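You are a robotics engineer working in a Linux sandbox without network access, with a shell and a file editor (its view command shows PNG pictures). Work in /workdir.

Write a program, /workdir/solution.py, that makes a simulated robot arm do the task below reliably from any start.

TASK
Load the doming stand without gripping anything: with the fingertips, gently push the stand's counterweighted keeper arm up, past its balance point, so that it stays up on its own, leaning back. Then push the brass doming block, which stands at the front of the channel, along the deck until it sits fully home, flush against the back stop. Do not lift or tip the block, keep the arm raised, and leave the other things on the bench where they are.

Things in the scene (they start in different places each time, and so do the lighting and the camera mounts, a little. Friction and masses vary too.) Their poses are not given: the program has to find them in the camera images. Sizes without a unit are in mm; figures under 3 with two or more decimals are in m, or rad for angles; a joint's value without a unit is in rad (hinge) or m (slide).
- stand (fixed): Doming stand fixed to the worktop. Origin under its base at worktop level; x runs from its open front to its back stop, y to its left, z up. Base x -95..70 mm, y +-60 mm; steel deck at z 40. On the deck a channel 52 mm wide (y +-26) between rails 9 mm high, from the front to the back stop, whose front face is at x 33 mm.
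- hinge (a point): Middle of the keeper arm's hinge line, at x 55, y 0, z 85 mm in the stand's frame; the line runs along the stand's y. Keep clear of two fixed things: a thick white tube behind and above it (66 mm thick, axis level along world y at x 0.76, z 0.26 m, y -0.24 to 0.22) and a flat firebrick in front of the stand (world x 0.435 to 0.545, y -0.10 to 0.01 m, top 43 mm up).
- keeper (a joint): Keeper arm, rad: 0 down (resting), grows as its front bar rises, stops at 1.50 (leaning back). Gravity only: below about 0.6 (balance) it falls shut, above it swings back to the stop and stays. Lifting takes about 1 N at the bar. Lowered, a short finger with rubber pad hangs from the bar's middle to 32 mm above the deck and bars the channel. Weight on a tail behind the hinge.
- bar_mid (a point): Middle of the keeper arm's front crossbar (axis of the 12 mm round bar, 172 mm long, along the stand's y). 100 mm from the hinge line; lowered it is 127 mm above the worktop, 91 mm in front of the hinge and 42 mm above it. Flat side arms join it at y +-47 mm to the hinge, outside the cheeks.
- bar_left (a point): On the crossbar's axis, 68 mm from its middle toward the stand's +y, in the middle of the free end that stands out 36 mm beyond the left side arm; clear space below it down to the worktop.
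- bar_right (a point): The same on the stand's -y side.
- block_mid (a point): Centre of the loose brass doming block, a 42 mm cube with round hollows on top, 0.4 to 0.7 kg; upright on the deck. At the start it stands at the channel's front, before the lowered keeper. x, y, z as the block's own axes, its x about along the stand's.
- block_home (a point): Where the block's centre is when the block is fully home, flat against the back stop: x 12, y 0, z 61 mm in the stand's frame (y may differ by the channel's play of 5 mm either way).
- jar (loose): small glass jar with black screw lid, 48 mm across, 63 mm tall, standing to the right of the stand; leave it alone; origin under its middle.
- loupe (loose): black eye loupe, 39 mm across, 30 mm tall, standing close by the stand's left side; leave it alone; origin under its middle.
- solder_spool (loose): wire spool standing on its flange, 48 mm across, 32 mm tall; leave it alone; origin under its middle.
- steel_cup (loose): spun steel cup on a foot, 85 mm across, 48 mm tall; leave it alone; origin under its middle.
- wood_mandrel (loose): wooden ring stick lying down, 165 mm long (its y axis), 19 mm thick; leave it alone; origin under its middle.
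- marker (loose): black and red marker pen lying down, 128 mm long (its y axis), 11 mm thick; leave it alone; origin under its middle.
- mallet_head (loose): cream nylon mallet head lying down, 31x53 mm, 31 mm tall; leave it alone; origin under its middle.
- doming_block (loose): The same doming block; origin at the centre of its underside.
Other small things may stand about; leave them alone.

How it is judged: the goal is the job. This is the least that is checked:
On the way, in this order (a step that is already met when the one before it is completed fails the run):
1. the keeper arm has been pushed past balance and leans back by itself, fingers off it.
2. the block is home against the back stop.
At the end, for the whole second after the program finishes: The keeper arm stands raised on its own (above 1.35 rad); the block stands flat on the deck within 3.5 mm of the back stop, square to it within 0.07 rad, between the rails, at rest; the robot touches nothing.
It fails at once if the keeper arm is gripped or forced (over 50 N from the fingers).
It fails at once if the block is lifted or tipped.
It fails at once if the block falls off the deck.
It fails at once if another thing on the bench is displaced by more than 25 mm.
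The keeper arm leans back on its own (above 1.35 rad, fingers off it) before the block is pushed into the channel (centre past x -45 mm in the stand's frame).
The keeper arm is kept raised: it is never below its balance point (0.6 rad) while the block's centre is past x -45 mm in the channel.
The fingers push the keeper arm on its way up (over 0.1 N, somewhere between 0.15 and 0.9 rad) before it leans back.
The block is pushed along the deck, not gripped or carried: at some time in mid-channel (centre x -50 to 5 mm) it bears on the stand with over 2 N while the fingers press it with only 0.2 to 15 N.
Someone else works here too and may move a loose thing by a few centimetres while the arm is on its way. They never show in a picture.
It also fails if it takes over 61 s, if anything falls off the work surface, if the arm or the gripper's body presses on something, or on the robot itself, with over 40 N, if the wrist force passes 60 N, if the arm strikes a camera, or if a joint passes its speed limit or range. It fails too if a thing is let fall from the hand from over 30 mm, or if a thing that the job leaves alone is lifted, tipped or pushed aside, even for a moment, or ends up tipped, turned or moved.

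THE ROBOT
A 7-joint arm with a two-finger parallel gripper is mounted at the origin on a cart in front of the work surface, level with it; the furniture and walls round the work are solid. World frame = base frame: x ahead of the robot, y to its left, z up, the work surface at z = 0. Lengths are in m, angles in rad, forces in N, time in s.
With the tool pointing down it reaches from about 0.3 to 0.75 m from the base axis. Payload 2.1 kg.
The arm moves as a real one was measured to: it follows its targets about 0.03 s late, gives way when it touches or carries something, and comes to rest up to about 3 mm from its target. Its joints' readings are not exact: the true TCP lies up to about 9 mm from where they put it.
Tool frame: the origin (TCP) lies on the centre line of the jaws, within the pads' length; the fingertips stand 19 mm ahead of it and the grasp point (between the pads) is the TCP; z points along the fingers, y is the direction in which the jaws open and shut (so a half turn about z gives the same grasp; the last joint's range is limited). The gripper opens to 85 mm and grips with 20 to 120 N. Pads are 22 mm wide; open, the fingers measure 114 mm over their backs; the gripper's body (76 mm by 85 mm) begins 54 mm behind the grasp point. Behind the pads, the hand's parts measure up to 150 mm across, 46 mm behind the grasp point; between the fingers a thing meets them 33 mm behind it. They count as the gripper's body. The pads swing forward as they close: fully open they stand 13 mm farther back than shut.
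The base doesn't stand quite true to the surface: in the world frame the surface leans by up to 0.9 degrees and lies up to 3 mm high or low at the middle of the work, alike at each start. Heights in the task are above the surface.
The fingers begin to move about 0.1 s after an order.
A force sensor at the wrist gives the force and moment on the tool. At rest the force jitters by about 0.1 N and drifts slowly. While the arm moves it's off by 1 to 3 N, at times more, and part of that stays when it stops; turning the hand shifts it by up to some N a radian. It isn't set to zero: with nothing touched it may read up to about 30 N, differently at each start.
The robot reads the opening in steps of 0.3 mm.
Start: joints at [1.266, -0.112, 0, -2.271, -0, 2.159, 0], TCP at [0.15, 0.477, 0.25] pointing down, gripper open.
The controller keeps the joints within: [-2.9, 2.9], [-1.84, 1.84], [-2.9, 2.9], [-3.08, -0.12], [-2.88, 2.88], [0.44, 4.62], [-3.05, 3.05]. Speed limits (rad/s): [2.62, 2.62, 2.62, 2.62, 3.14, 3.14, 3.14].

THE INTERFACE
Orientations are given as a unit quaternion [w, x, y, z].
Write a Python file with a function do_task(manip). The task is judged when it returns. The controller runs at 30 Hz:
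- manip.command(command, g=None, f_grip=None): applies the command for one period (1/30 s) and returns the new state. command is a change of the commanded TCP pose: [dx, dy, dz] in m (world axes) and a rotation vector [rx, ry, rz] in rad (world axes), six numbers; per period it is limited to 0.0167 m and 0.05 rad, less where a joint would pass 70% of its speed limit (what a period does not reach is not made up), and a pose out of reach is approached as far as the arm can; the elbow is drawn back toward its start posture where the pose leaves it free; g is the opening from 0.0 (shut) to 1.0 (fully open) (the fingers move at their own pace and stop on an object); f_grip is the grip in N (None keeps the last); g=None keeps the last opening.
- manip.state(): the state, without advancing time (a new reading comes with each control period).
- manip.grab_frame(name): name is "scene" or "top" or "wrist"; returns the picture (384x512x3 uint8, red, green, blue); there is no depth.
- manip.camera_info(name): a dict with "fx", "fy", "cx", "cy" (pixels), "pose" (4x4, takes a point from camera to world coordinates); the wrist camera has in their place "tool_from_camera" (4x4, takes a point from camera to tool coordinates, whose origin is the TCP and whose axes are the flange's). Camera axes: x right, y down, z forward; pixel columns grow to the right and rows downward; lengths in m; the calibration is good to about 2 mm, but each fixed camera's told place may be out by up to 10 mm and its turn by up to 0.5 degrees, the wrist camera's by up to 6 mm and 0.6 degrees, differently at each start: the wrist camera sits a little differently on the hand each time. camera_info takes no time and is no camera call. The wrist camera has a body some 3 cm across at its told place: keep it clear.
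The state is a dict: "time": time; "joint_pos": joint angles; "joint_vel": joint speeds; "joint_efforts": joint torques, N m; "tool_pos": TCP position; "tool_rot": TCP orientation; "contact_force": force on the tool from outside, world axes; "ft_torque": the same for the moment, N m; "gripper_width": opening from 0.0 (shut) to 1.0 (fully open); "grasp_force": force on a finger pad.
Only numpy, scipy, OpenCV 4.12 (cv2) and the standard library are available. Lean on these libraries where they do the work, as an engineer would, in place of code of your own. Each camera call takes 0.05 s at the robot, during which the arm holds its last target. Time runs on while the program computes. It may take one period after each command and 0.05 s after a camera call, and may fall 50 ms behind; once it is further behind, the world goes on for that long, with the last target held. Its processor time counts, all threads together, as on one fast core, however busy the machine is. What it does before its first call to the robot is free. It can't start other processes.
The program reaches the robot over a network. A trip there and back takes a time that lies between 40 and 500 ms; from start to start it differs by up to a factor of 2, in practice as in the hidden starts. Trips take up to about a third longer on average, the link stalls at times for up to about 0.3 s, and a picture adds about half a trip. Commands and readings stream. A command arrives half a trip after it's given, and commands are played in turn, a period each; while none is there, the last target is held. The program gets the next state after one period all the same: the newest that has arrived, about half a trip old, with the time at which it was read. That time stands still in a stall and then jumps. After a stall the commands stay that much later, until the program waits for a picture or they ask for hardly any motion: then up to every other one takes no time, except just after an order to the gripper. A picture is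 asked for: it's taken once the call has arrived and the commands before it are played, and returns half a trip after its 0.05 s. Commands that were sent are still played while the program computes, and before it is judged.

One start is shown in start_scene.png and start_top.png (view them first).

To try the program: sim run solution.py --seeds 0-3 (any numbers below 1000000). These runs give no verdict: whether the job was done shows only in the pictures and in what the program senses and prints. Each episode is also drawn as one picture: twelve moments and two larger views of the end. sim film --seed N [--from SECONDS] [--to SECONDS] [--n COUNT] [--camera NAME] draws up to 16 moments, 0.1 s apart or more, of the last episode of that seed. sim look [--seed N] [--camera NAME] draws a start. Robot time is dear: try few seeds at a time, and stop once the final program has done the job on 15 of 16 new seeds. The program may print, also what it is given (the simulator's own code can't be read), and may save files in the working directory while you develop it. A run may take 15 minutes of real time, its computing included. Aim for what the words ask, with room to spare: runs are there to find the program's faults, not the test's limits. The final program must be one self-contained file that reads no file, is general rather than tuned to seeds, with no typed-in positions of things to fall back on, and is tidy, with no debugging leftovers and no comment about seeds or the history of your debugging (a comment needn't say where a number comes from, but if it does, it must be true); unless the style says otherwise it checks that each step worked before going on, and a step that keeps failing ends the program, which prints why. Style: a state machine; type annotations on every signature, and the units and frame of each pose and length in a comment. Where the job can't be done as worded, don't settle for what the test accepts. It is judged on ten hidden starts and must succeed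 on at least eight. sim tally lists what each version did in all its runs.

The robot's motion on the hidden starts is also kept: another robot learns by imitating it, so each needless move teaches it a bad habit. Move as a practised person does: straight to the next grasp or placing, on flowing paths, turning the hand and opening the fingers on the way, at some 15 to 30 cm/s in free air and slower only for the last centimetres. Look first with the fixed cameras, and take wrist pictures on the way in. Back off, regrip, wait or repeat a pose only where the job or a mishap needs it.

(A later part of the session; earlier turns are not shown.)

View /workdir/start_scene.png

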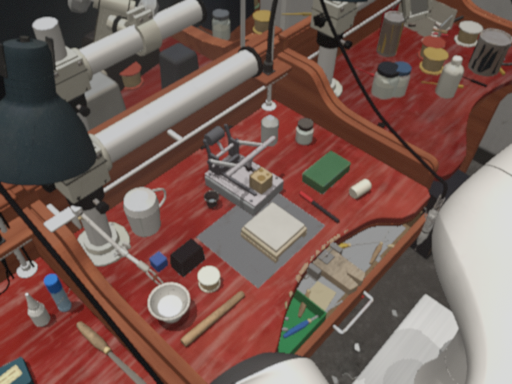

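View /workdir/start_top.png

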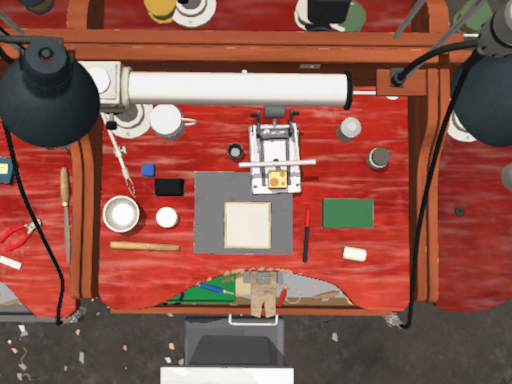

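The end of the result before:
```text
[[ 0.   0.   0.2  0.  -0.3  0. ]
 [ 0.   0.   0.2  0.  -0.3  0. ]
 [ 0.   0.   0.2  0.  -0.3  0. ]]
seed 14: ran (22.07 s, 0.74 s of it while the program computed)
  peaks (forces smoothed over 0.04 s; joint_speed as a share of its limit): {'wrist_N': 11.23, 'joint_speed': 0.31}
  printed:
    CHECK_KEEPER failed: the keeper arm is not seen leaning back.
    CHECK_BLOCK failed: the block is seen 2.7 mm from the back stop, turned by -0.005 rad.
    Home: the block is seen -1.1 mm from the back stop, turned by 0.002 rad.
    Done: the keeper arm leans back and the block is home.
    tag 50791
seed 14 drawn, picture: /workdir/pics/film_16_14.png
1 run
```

```bash
cd /workdir; sim run solution.py --seeds 100-107 | grep -v drawn; ls pics
```

```bash
cd /workdir; sed -n 1,85p solution.py; awk 'length>120{print FILENAME": "FNR}' solution.py
```

```text
seed 100: ran (14.03 s, 0.97 s of it while the program computed)
  peaks (forces smoothed over 0.04 s; joint_speed as a share of its limit): {'wrist_N': 11.99, 'joint_speed': 0.25}
  printed:
    Home: the block is seen -1.5 mm from the back stop, turned by -0.000 rad.
    Done: the keeper arm leans back and the block is home.
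seed 101: ran (14.1 s, 0.8 s of it while the program computed)
  peaks (forces smoothed over 0.04 s; joint_speed as a share of its limit): {'wrist_N': 14.94, 'joint_speed': 0.23}
  printed:
    Home: the block is seen -1.6 mm from the back stop, turned by 0.005 rad.
    Done: the keeper arm leans back and the block is home.
seed 102: ran (14.26 s, 0.99 s of it while the program computed)
  peaks (forces smoothed over 0.04 s; joint_speed as a share of its limit): {'wrist_N': 12.53, 'joint_speed': 0.21}
  printed:
    Home: the block is seen -2.8 mm from the back stop, turned by -0.001 rad.
    Done: the keeper arm leans back and the block is home.
seed 103: ran (14.47 s, 1.21 s of it while the program computed)
  peaks (forces smoothed over 0.04 s; joint_speed as a share of its limit): {'wrist_N': 12.63, 'joint_speed': 0.24}
  printed:
    Home: the block is seen -1.1 mm from the back stop, turned by -0.000 rad.
    Done: the keeper arm leans back and the block is home.
seed 104: ran (13.54 s, 0.39 s of it while the program computed)
  peaks (forces smoothed over 0.04 s; joint_speed as a share of its limit): {'wrist_N': 13.8, 'joint_speed': 0.25}
  printed:
    Home: the block is seen -1.5 mm from the back stop, turned by 0.001 rad.
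    Done: the keeper arm leans back and the block is home.
seed 105: ran (13.44 s, 0.37 s of it while the program computed)
  peaks (forces smoothed over 0.04 s; joint_speed as a share of its limit): {'wrist_N': 12.52, 'joint_speed': 0.23}
  printed:
    Home: the block is seen -1.5 mm from the back stop, turned by -0.002 rad.
    Done: the keeper arm leans back and the block is home.
seed 106: ran (14.37 s, 0.72 s of it while the program computed)
  peaks (forces smoothed over 0.04 s; joint_speed as a share of its limit): {'wrist_N': 14.05, 'joint_speed': 0.27}
  printed:
    Home: the block is seen -1.3 mm from the back stop, turned by 0.001 rad.
    Done: the keeper arm leans back and the block is home.
seed 107: ran (14.15 s, 1.01 s of it while the program computed)
  peaks (forces smoothed over 0.04 s; joint_speed as a share of its limit): {'wrist_N': 11.39, 'joint_speed': 0.24}
  printed:
    Home: the block is seen -1.7 mm from the back stop, turned by 0.005 rad.
    Done: the keeper arm leans back and the block is home.
8 run
film_11_1.png
film_11_2.png
film_15_10.png
film_15_11.png
film_15_12.png
film_15_13.png
film_16_14.png
film_24_100.png
film_24_101.png
film_24_102.png
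film_24_103.png
film_24_104.png
film_24_105.png
film_24_106.png
film_24_107.png
film_9_0.png
film_9_1.png
film_9_2.png
part_0_10.png
part_1_11.png
```

```text
"""Load the doming stand: push the keeper arm up, then push the block home, with shut fingertips.

Lengths are in m and angles in rad, except where a comment says mm. A pose is a 4x4 matrix.
Frames:
  world  the robot's base frame.
  stand  origin under the base, x toward the back stop, y to its left, z up.
  block  origin at the centre of its underside, z up.
  tool   origin at the TCP, z along the fingers, y along the jaws' travel.
Things are found by fitting the outlines of simple convex parts to the edges in a picture.
"""
from __future__ import annotations

import itertools
from collections import Counter
from dataclasses import dataclass
from enum import Enum, IntEnum, auto
from typing import Any, Callable, Sequence

import cv2
import numpy as np
from scipy.interpolate import BSpline
from scipy.ndimage import uniform_filter1d
from scipy.optimize import least_squares
from scipy.spatial.transform import Rotation

Array = np.ndarray
Vector = Sequence[float] | Array

MM = 1e-3
PERIOD = 1 / 30  # s

# The stand (m, stand frame).
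HINGE = np.array([0.055, 0.0, 0.085])
BAR_DOWN = np.array([-0.036, 0.0, 0.127])  # middle of the lowered crossbar
BAR_RADIUS = 0.006
BAR_FREE_END = 0.070  # y at which the fingers meet the bar, clear of the side arm
DECK_Z = 0.040
STOP_X = 0.033
CHANNEL_FRONT_X = -0.066  # middle of the stretch between the deck's edge and the lowered keeper
BLOCK_SIZE = 0.042
BLOCK_HOME_X = STOP_X - BLOCK_SIZE / 2
BLOCK_MAX_Y = 0.010  # farther off the channel's middle, the block would run into a rail's end
HOME_GAP = 0.001
HOME_SKEW = 0.045  # rad

# The keeper's angle (rad).
KEEPER_BALANCE = 0.6
KEEPER_RELEASE = 0.9  # the fingers follow the bar up to here
KEEPER_RAISED = 1.38

# The shut fingers (m, tool frame).
PAD_FACE_X = 0.011  # the narrow side of the pads that does the pushing
TIP_Z = 0.019
BAR_CONTACT_Z = 0.004

# Forward lean of the fingers from straight down (rad). Less brings the hand near the white tube,
# more stretches the wrist into its singularity.
LIFT_TILT = (0.30, 0.45)  # bar lowered, bar released
PUSH_TILT = 0.25

# Height (m) of the fingertips' leading edge above the deck, at the channel's front and at home:
# below the block's centre, yet clear of the firebrick.
PUSH_HEIGHT = (0.017, 0.0135)

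# Speeds (m/s), accelerations (m/s^2) and forces (N).
FREE_SPEED = 0.28
NEAR_SPEED = 0.16
LIFT_SPEED = 0.08
PUSH_SPEED = 0.07
TOUCH_SPEED = 0.04
SEAT_SPEED = 0.016
ACCELERATION = 0.6
SEAT_FORCE = 8.0  # along the channel, with the block about home
JAM_FORCE = 13.0  # along the channel, before that
BUMP_FORCE = 25.0  # any direction, any time

MAX_TRIES = 3


class StepFailed(Exception):
    """A step did not work; the message says why."""


# ---------------------------------------------------------------- geometry

solution.py: 551
```

```bash
cd /workdir; wc -l solution.py; sed -n 530,565p solution.py; python3 -c "
import cv2,glob,numpy as np
o=[]
for f in sorted(glob.glob('pics/film_24_*')):
  im=cv2.imread(f);a=cv2.resize(im[675+70:675+260,600+220:600+410],None,fx=2.4,fy=2.4,interpolation=cv2.INTER_CUBIC);b=cv2.resize(im[450+55:450+150,900+90:900+185],a.shape[1::-1],interpolation=cv2.INTER_CUBIC);o.append(np.hstack([a,b]))
cv2.imwrite('z.png',np.vstack([np.hstack(o[i:i+2]) for i in range(0,8,2)]))"; sim tally
```

View /workdir/z.png

```text
593 solution.py
        home = STOP_X - BLOCK_SIZE  # the same face's x with the block home

        def on_line(x: float) -> Array:
            # The line sinks a little, so that the pads' friction holds the block down instead of lifting it.
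            span = (CHANNEL_FRONT_X - BLOCK_SIZE / 2, home)
            speed = min(np.interp(x - face, (0.002, 0.012), (TOUCH_SPEED, PUSH_SPEED)),
                        np.interp(home - x, (0.003, 0.012), (SEAT_SPEED, PUSH_SPEED)))
            return tips_at(x, np.interp(x, span, (y, 0)), np.interp(x, span, PUSH_HEIGHT), speed)

        def stopped() -> bool:
            limit = SEAT_FORCE if self.tips_x() > home - 0.005 else JAM_FORCE
            return bool(-self.arm.force() @ self.stand[:3, 0] > limit)

        drop = [tips_at(face - 0.016, y, 0.050, NEAR_SPEED), tips_at(face - 0.016, y, PUSH_HEIGHT[0], PUSH_SPEED)]
        # The line runs on past home: the arm gives way, and the stop is felt as a rising force.
        line = [on_line(x) for x in np.linspace(face - 0.005, home + 0.008, 24)]
        self.arm.follow(self.stand, drop + line, stopped)
        end = self.tips_x()
        self.block_near_x = end + BLOCK_SIZE / 2
        # Level at first, so that the pads have left the block before they rise.
        self.arm.follow(self.stand, [tips_at(end - back, 0, height, NEAR_SPEED)
                                     for back, height in ((0.002, PUSH_HEIGHT[1]), (0.020, PUSH_HEIGHT[1]), (0.020, 0.080))])

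    def check_block(self) -> None:
        """Confirm that the block is home and square."""
        self.locate_block()
        gap, skew = BLOCK_HOME_X - self.block[0, 3], yaw_of(self.block)
        place = f"the block is seen {gap / MM:.1f} mm from the back stop, turned by {skew:.3f} rad"
        if gap > HOME_GAP or abs(skew) > HOME_SKEW:
            raise StepFailed(place)
        print(f"Home: {place}.")

    def run(self) -> None:
        """Step through the states until the job is done or one of them has failed too often."""
        table = {  # state: its step, the next state if that works, the next state if it fails
            State.SURVEY: (self.survey, State.APPROACH, State.SURVEY),
version 1, probe0.py: 6 runs, on seeds 0-5; peak wrist force 0 N, highest fall 0 mm, largest shift of a thing to be left alone 0 mm
version 2, probe1.py: 3 runs, on seeds 0-2; peak wrist force 2 N, highest fall 0 mm, largest shift of a thing to be left alone 0 mm
version 3, dev.py: 2 runs, on seeds 1-2; peak wrist force 13 N, highest fall 0 mm, largest shift of a thing to be left alone 0 mm
version 4, dev.py: 4 runs, on seeds 10-13; peak wrist force 17 N, highest fall 0 mm, largest shift of a thing to be left alone 0 mm
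version 5, dev.py: 1 runs, on seeds 14; peak wrist force 11 N, highest fall 0 mm, largest shift of a thing to be left alone 0 mm
version 6, solution.py as it stands: 8 runs, on seeds 100-107; peak wrist force 15 N, highest fall 0 mm, largest shift of a thing to be left alone 0 mm
```

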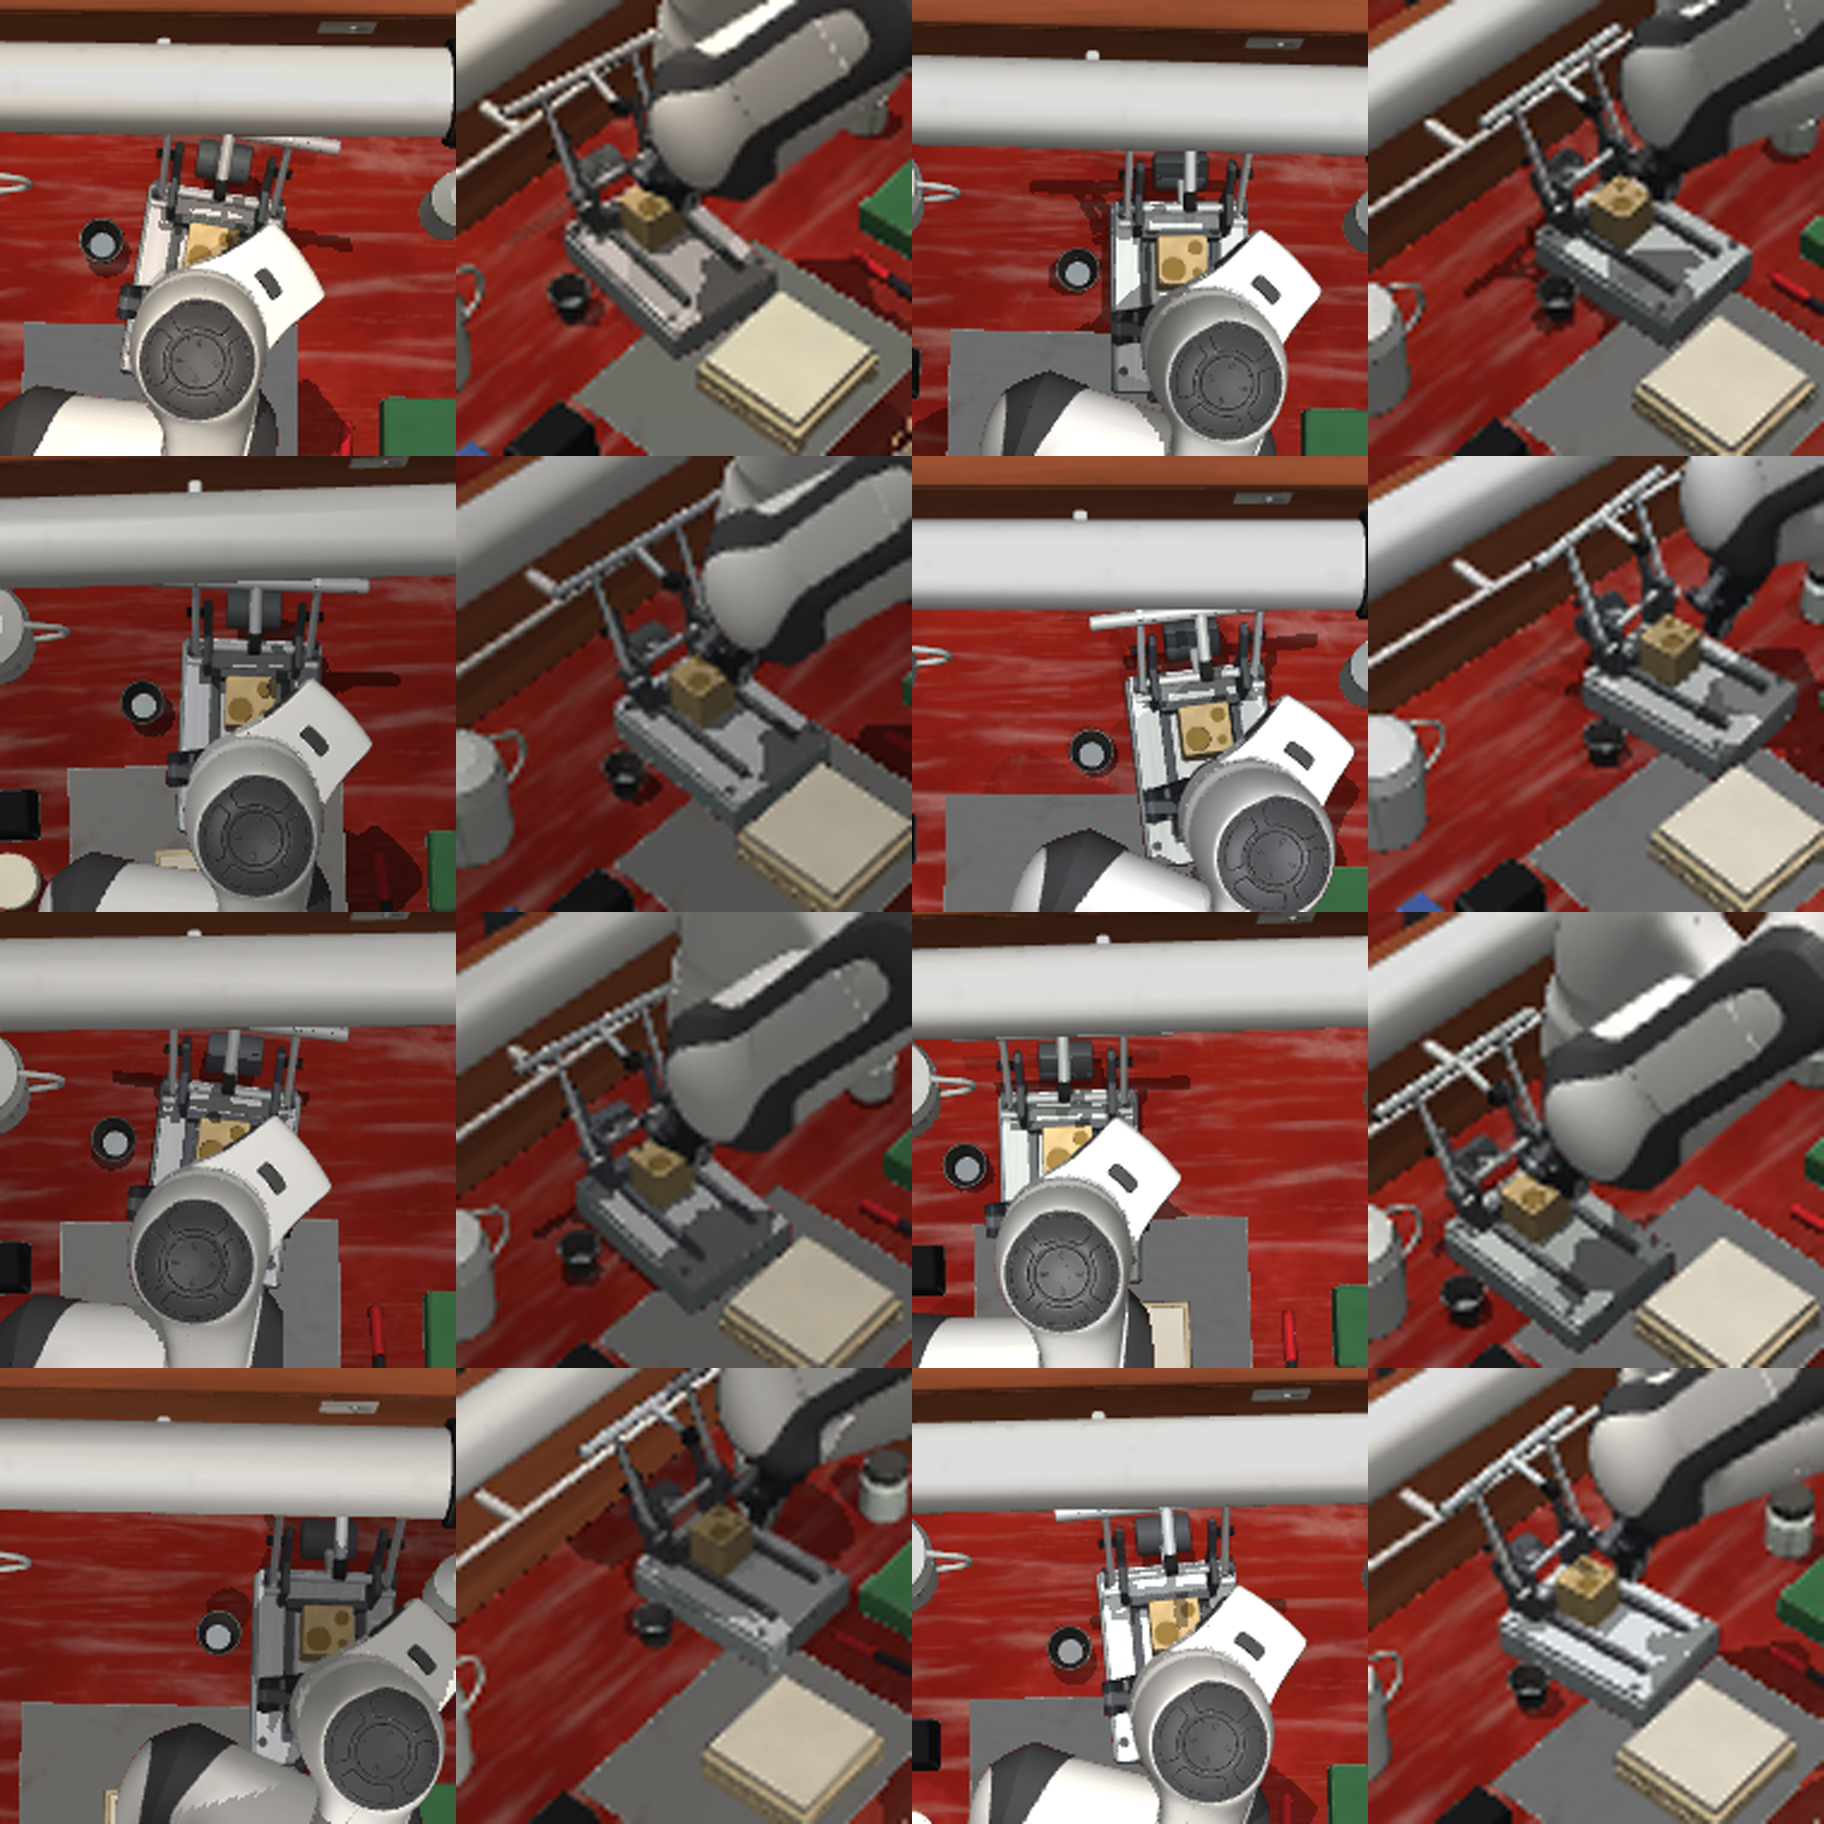

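```bash
cd /workdir; sim run solution.py --seeds 108-115 | grep -v drawn; sim tally | tail -1; python3 -c "
import cv2,glob,numpy as np
o=[]
for s in range(108,116):
  im=cv2.imread(glob.glob('pics/film_*_%d.png'%s)[0]);a=cv2.resize(im[675+70:675+260,600+220:600+410],None,fx=2.4,fy=2.4,interpolation=cv2.INTER_CUBIC);b=cv2.resize(im[450+55:450+150,900+90:900+185],a.shape[1::-1],interpolation=cv2.INTER_CUBIC);o.append(np.hstack([a,b]))
cv2.imwrite('z.png',np.vstack([np.hstack(o[i:i+2]) for i in range(0,8,2)]))"
```

View /workdir/z.png

```text
seed 108: ran (13.85 s, 0.81 s of it while the program computed)
  peaks (forces smoothed over 0.04 s; joint_speed as a share of its limit): {'wrist_N': 13.5, 'joint_speed': 0.23}
  printed:
    Home: the block is seen -0.9 mm from the back stop, turned by 0.031 rad.
    Done: the keeper arm leans back and the block is home.
seed 109: ran (14.04 s, 0.76 s of it while the program computed)
  peaks (forces smoothed over 0.04 s; joint_speed as a share of its limit): {'wrist_N': 13.03, 'joint_speed': 0.24}
  printed:
    Home: the block is seen -1.6 mm from the back stop, turned by -0.004 rad.
    Done: the keeper arm leans back and the block is home.
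seed 110: ran (14.03 s, 0.74 s of it while the program computed)
  peaks (forces smoothed over 0.04 s; joint_speed as a share of its limit): {'wrist_N': 12.27, 'joint_speed': 0.24}
  printed:
    Home: the block is seen -1.3 mm from the back stop, turned by 0.008 rad.
    Done: the keeper arm leans back and the block is home.
seed 111: ran (14.17 s, 0.95 s of it while the program computed)
  peaks (forces smoothed over 0.04 s; joint_speed as a share of its limit): {'wrist_N': 12.24, 'joint_speed': 0.23}
  printed:
    Home: the block is seen -1.2 mm from the back stop, turned by -0.002 rad.
    Done: the keeper arm leans back and the block is home.
seed 112: ran (13.43 s, 0.76 s of it while the program computed)
  peaks (forces smoothed over 0.04 s; joint_speed as a share of its limit): {'wrist_N': 11.42, 'joint_speed': 0.27}
  printed:
    Home: the block is seen -1.7 mm from the back stop, turned by 0.001 rad.
    Done: the keeper arm leans back and the block is home.
seed 113: ran (15.02 s, 1.12 s of it while the program computed)
  peaks (forces smoothed over 0.04 s; joint_speed as a share of its limit): {'wrist_N': 14.66, 'joint_speed': 0.24}
  printed:
    Home: the block is seen -1.1 mm from the back stop, turned by 0.009 rad.
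    Done: the keeper arm leans back and the block is home.
seed 114: ran (14.0 s, 0.92 s of it while the program computed)
  peaks (forces smoothed over 0.04 s; joint_speed as a share of its limit): {'wrist_N': 11.51, 'joint_speed': 0.24}
  printed:
    Home: the block is seen -1.1 mm from the back stop, turned by 0.009 rad.
    Done: the keeper arm leans back and the block is home.
seed 115: ran (13.76 s, 0.61 s of it while the program computed)
  peaks (forces smoothed over 0.04 s; joint_speed as a share of its limit): {'wrist_N': 10.78, 'joint_speed': 0.27}
  printed:
    Home: the block is seen -1.4 mm from the back stop, turned by 0.009 rad.
    Done: the keeper arm leans back and the block is home.
8 run
version 6, solution.py as it stands: 16 runs, on seeds 100-115; peak wrist force 15 N, highest fall 0 mm, largest shift of a thing to be left alone 0 mm
```

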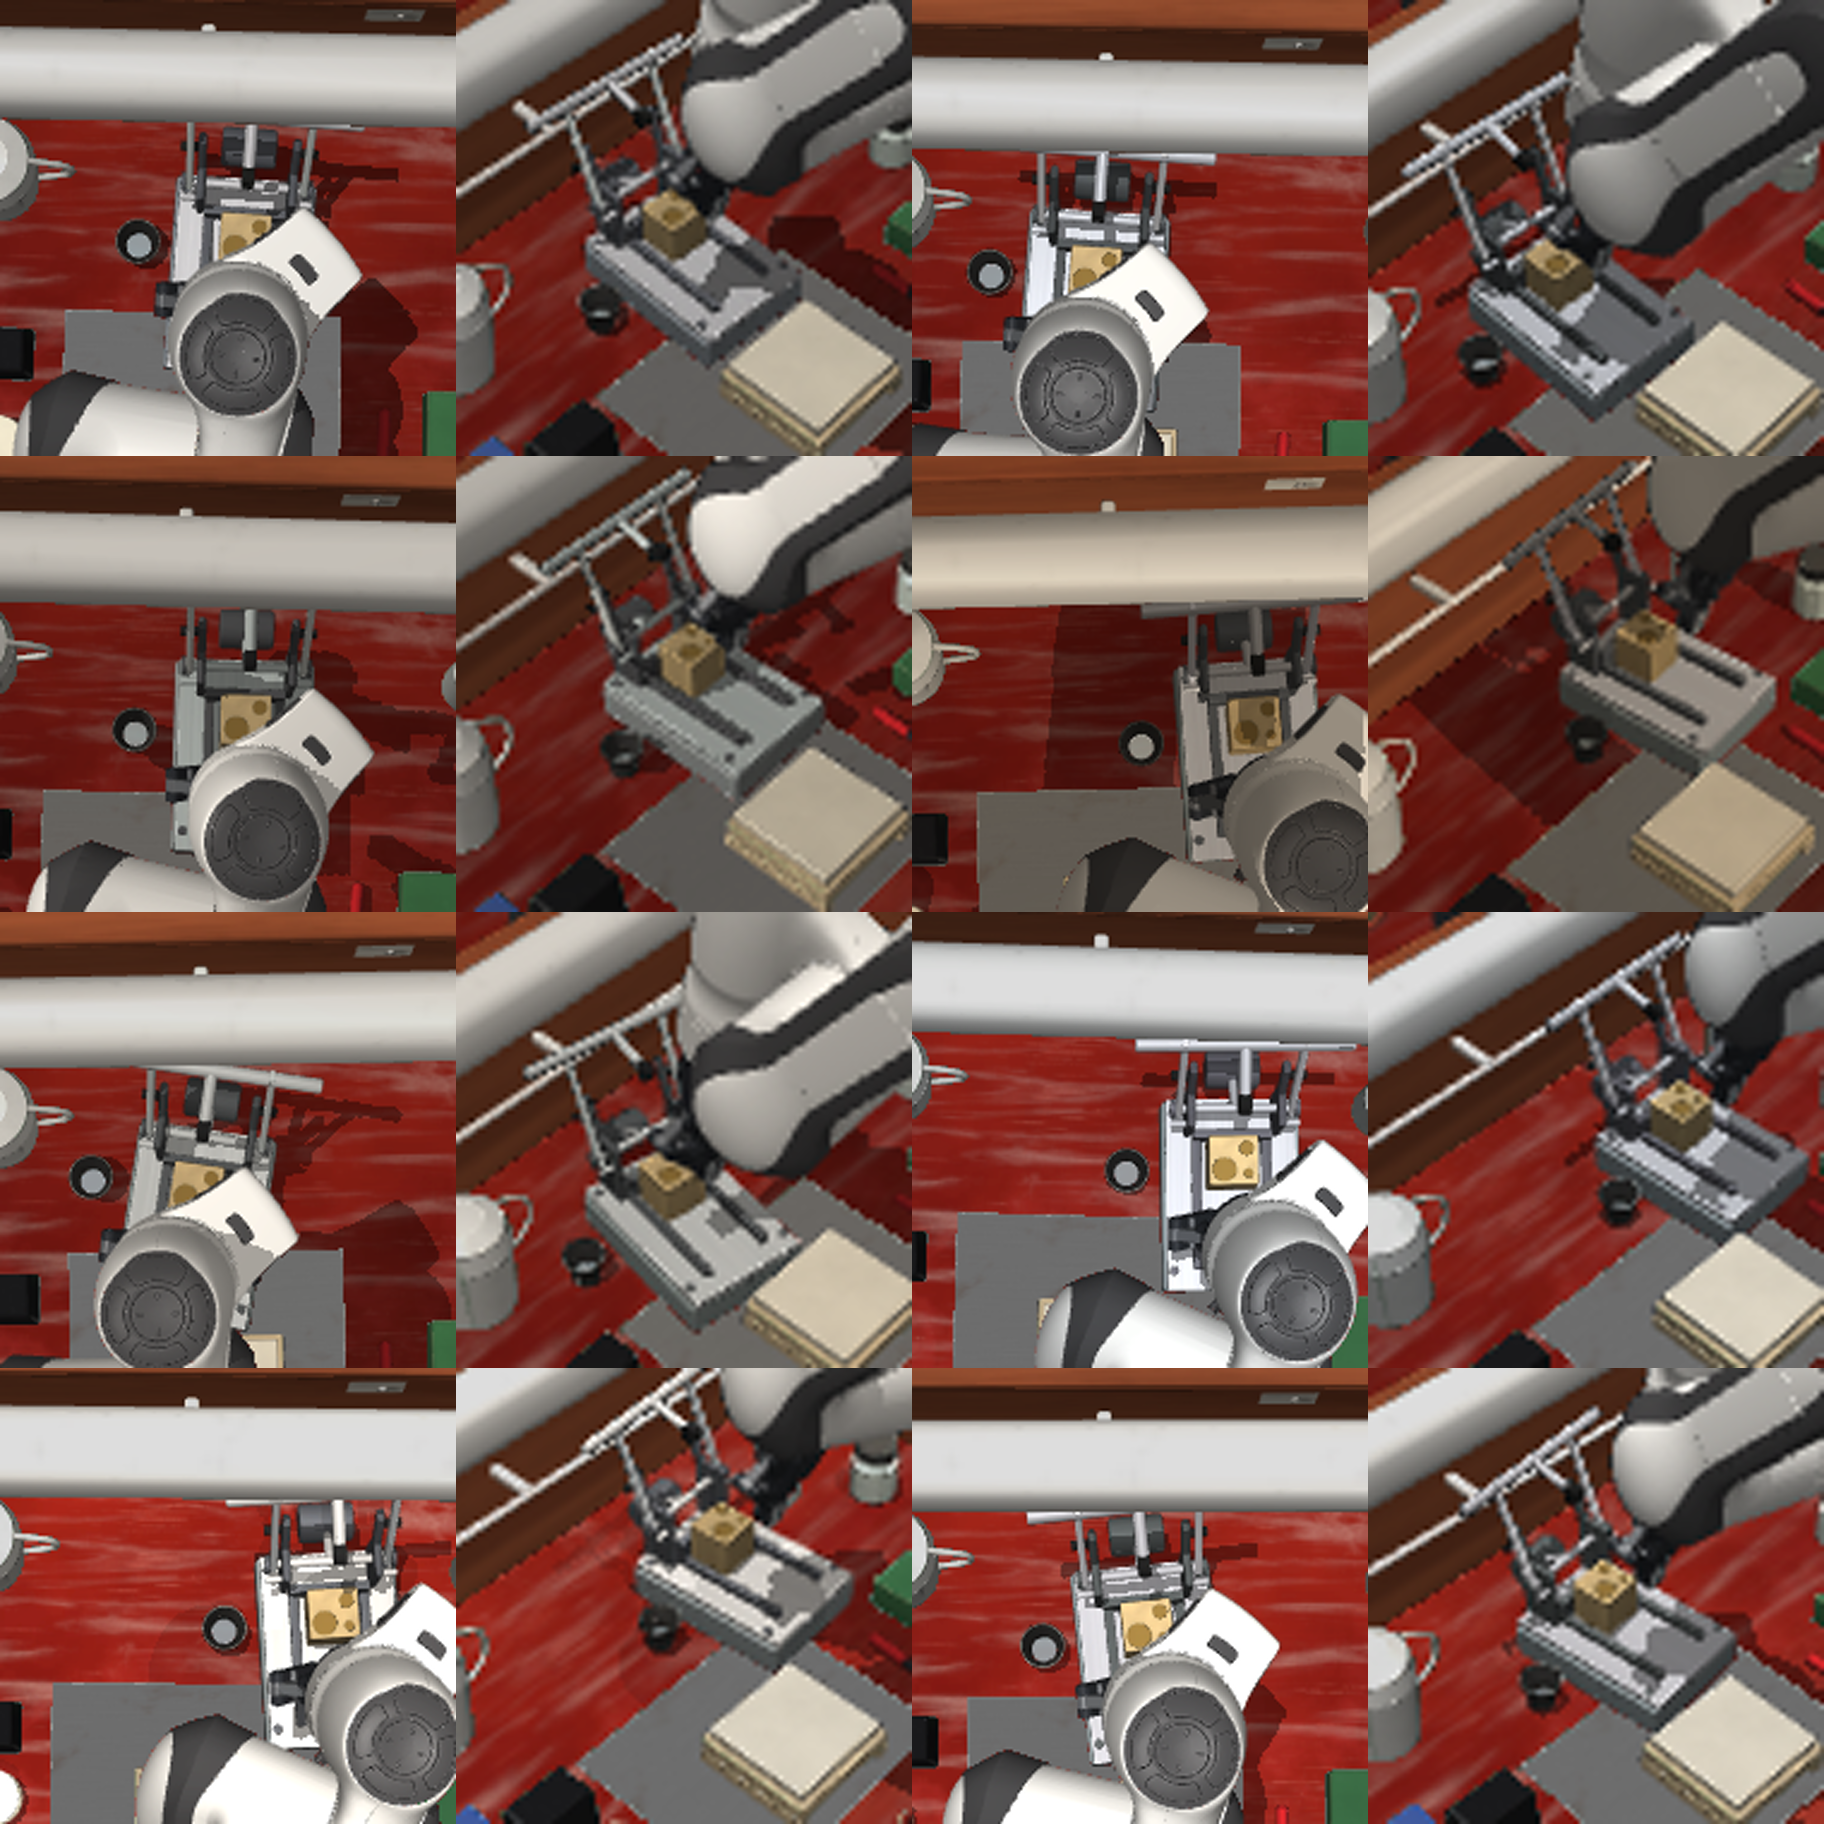

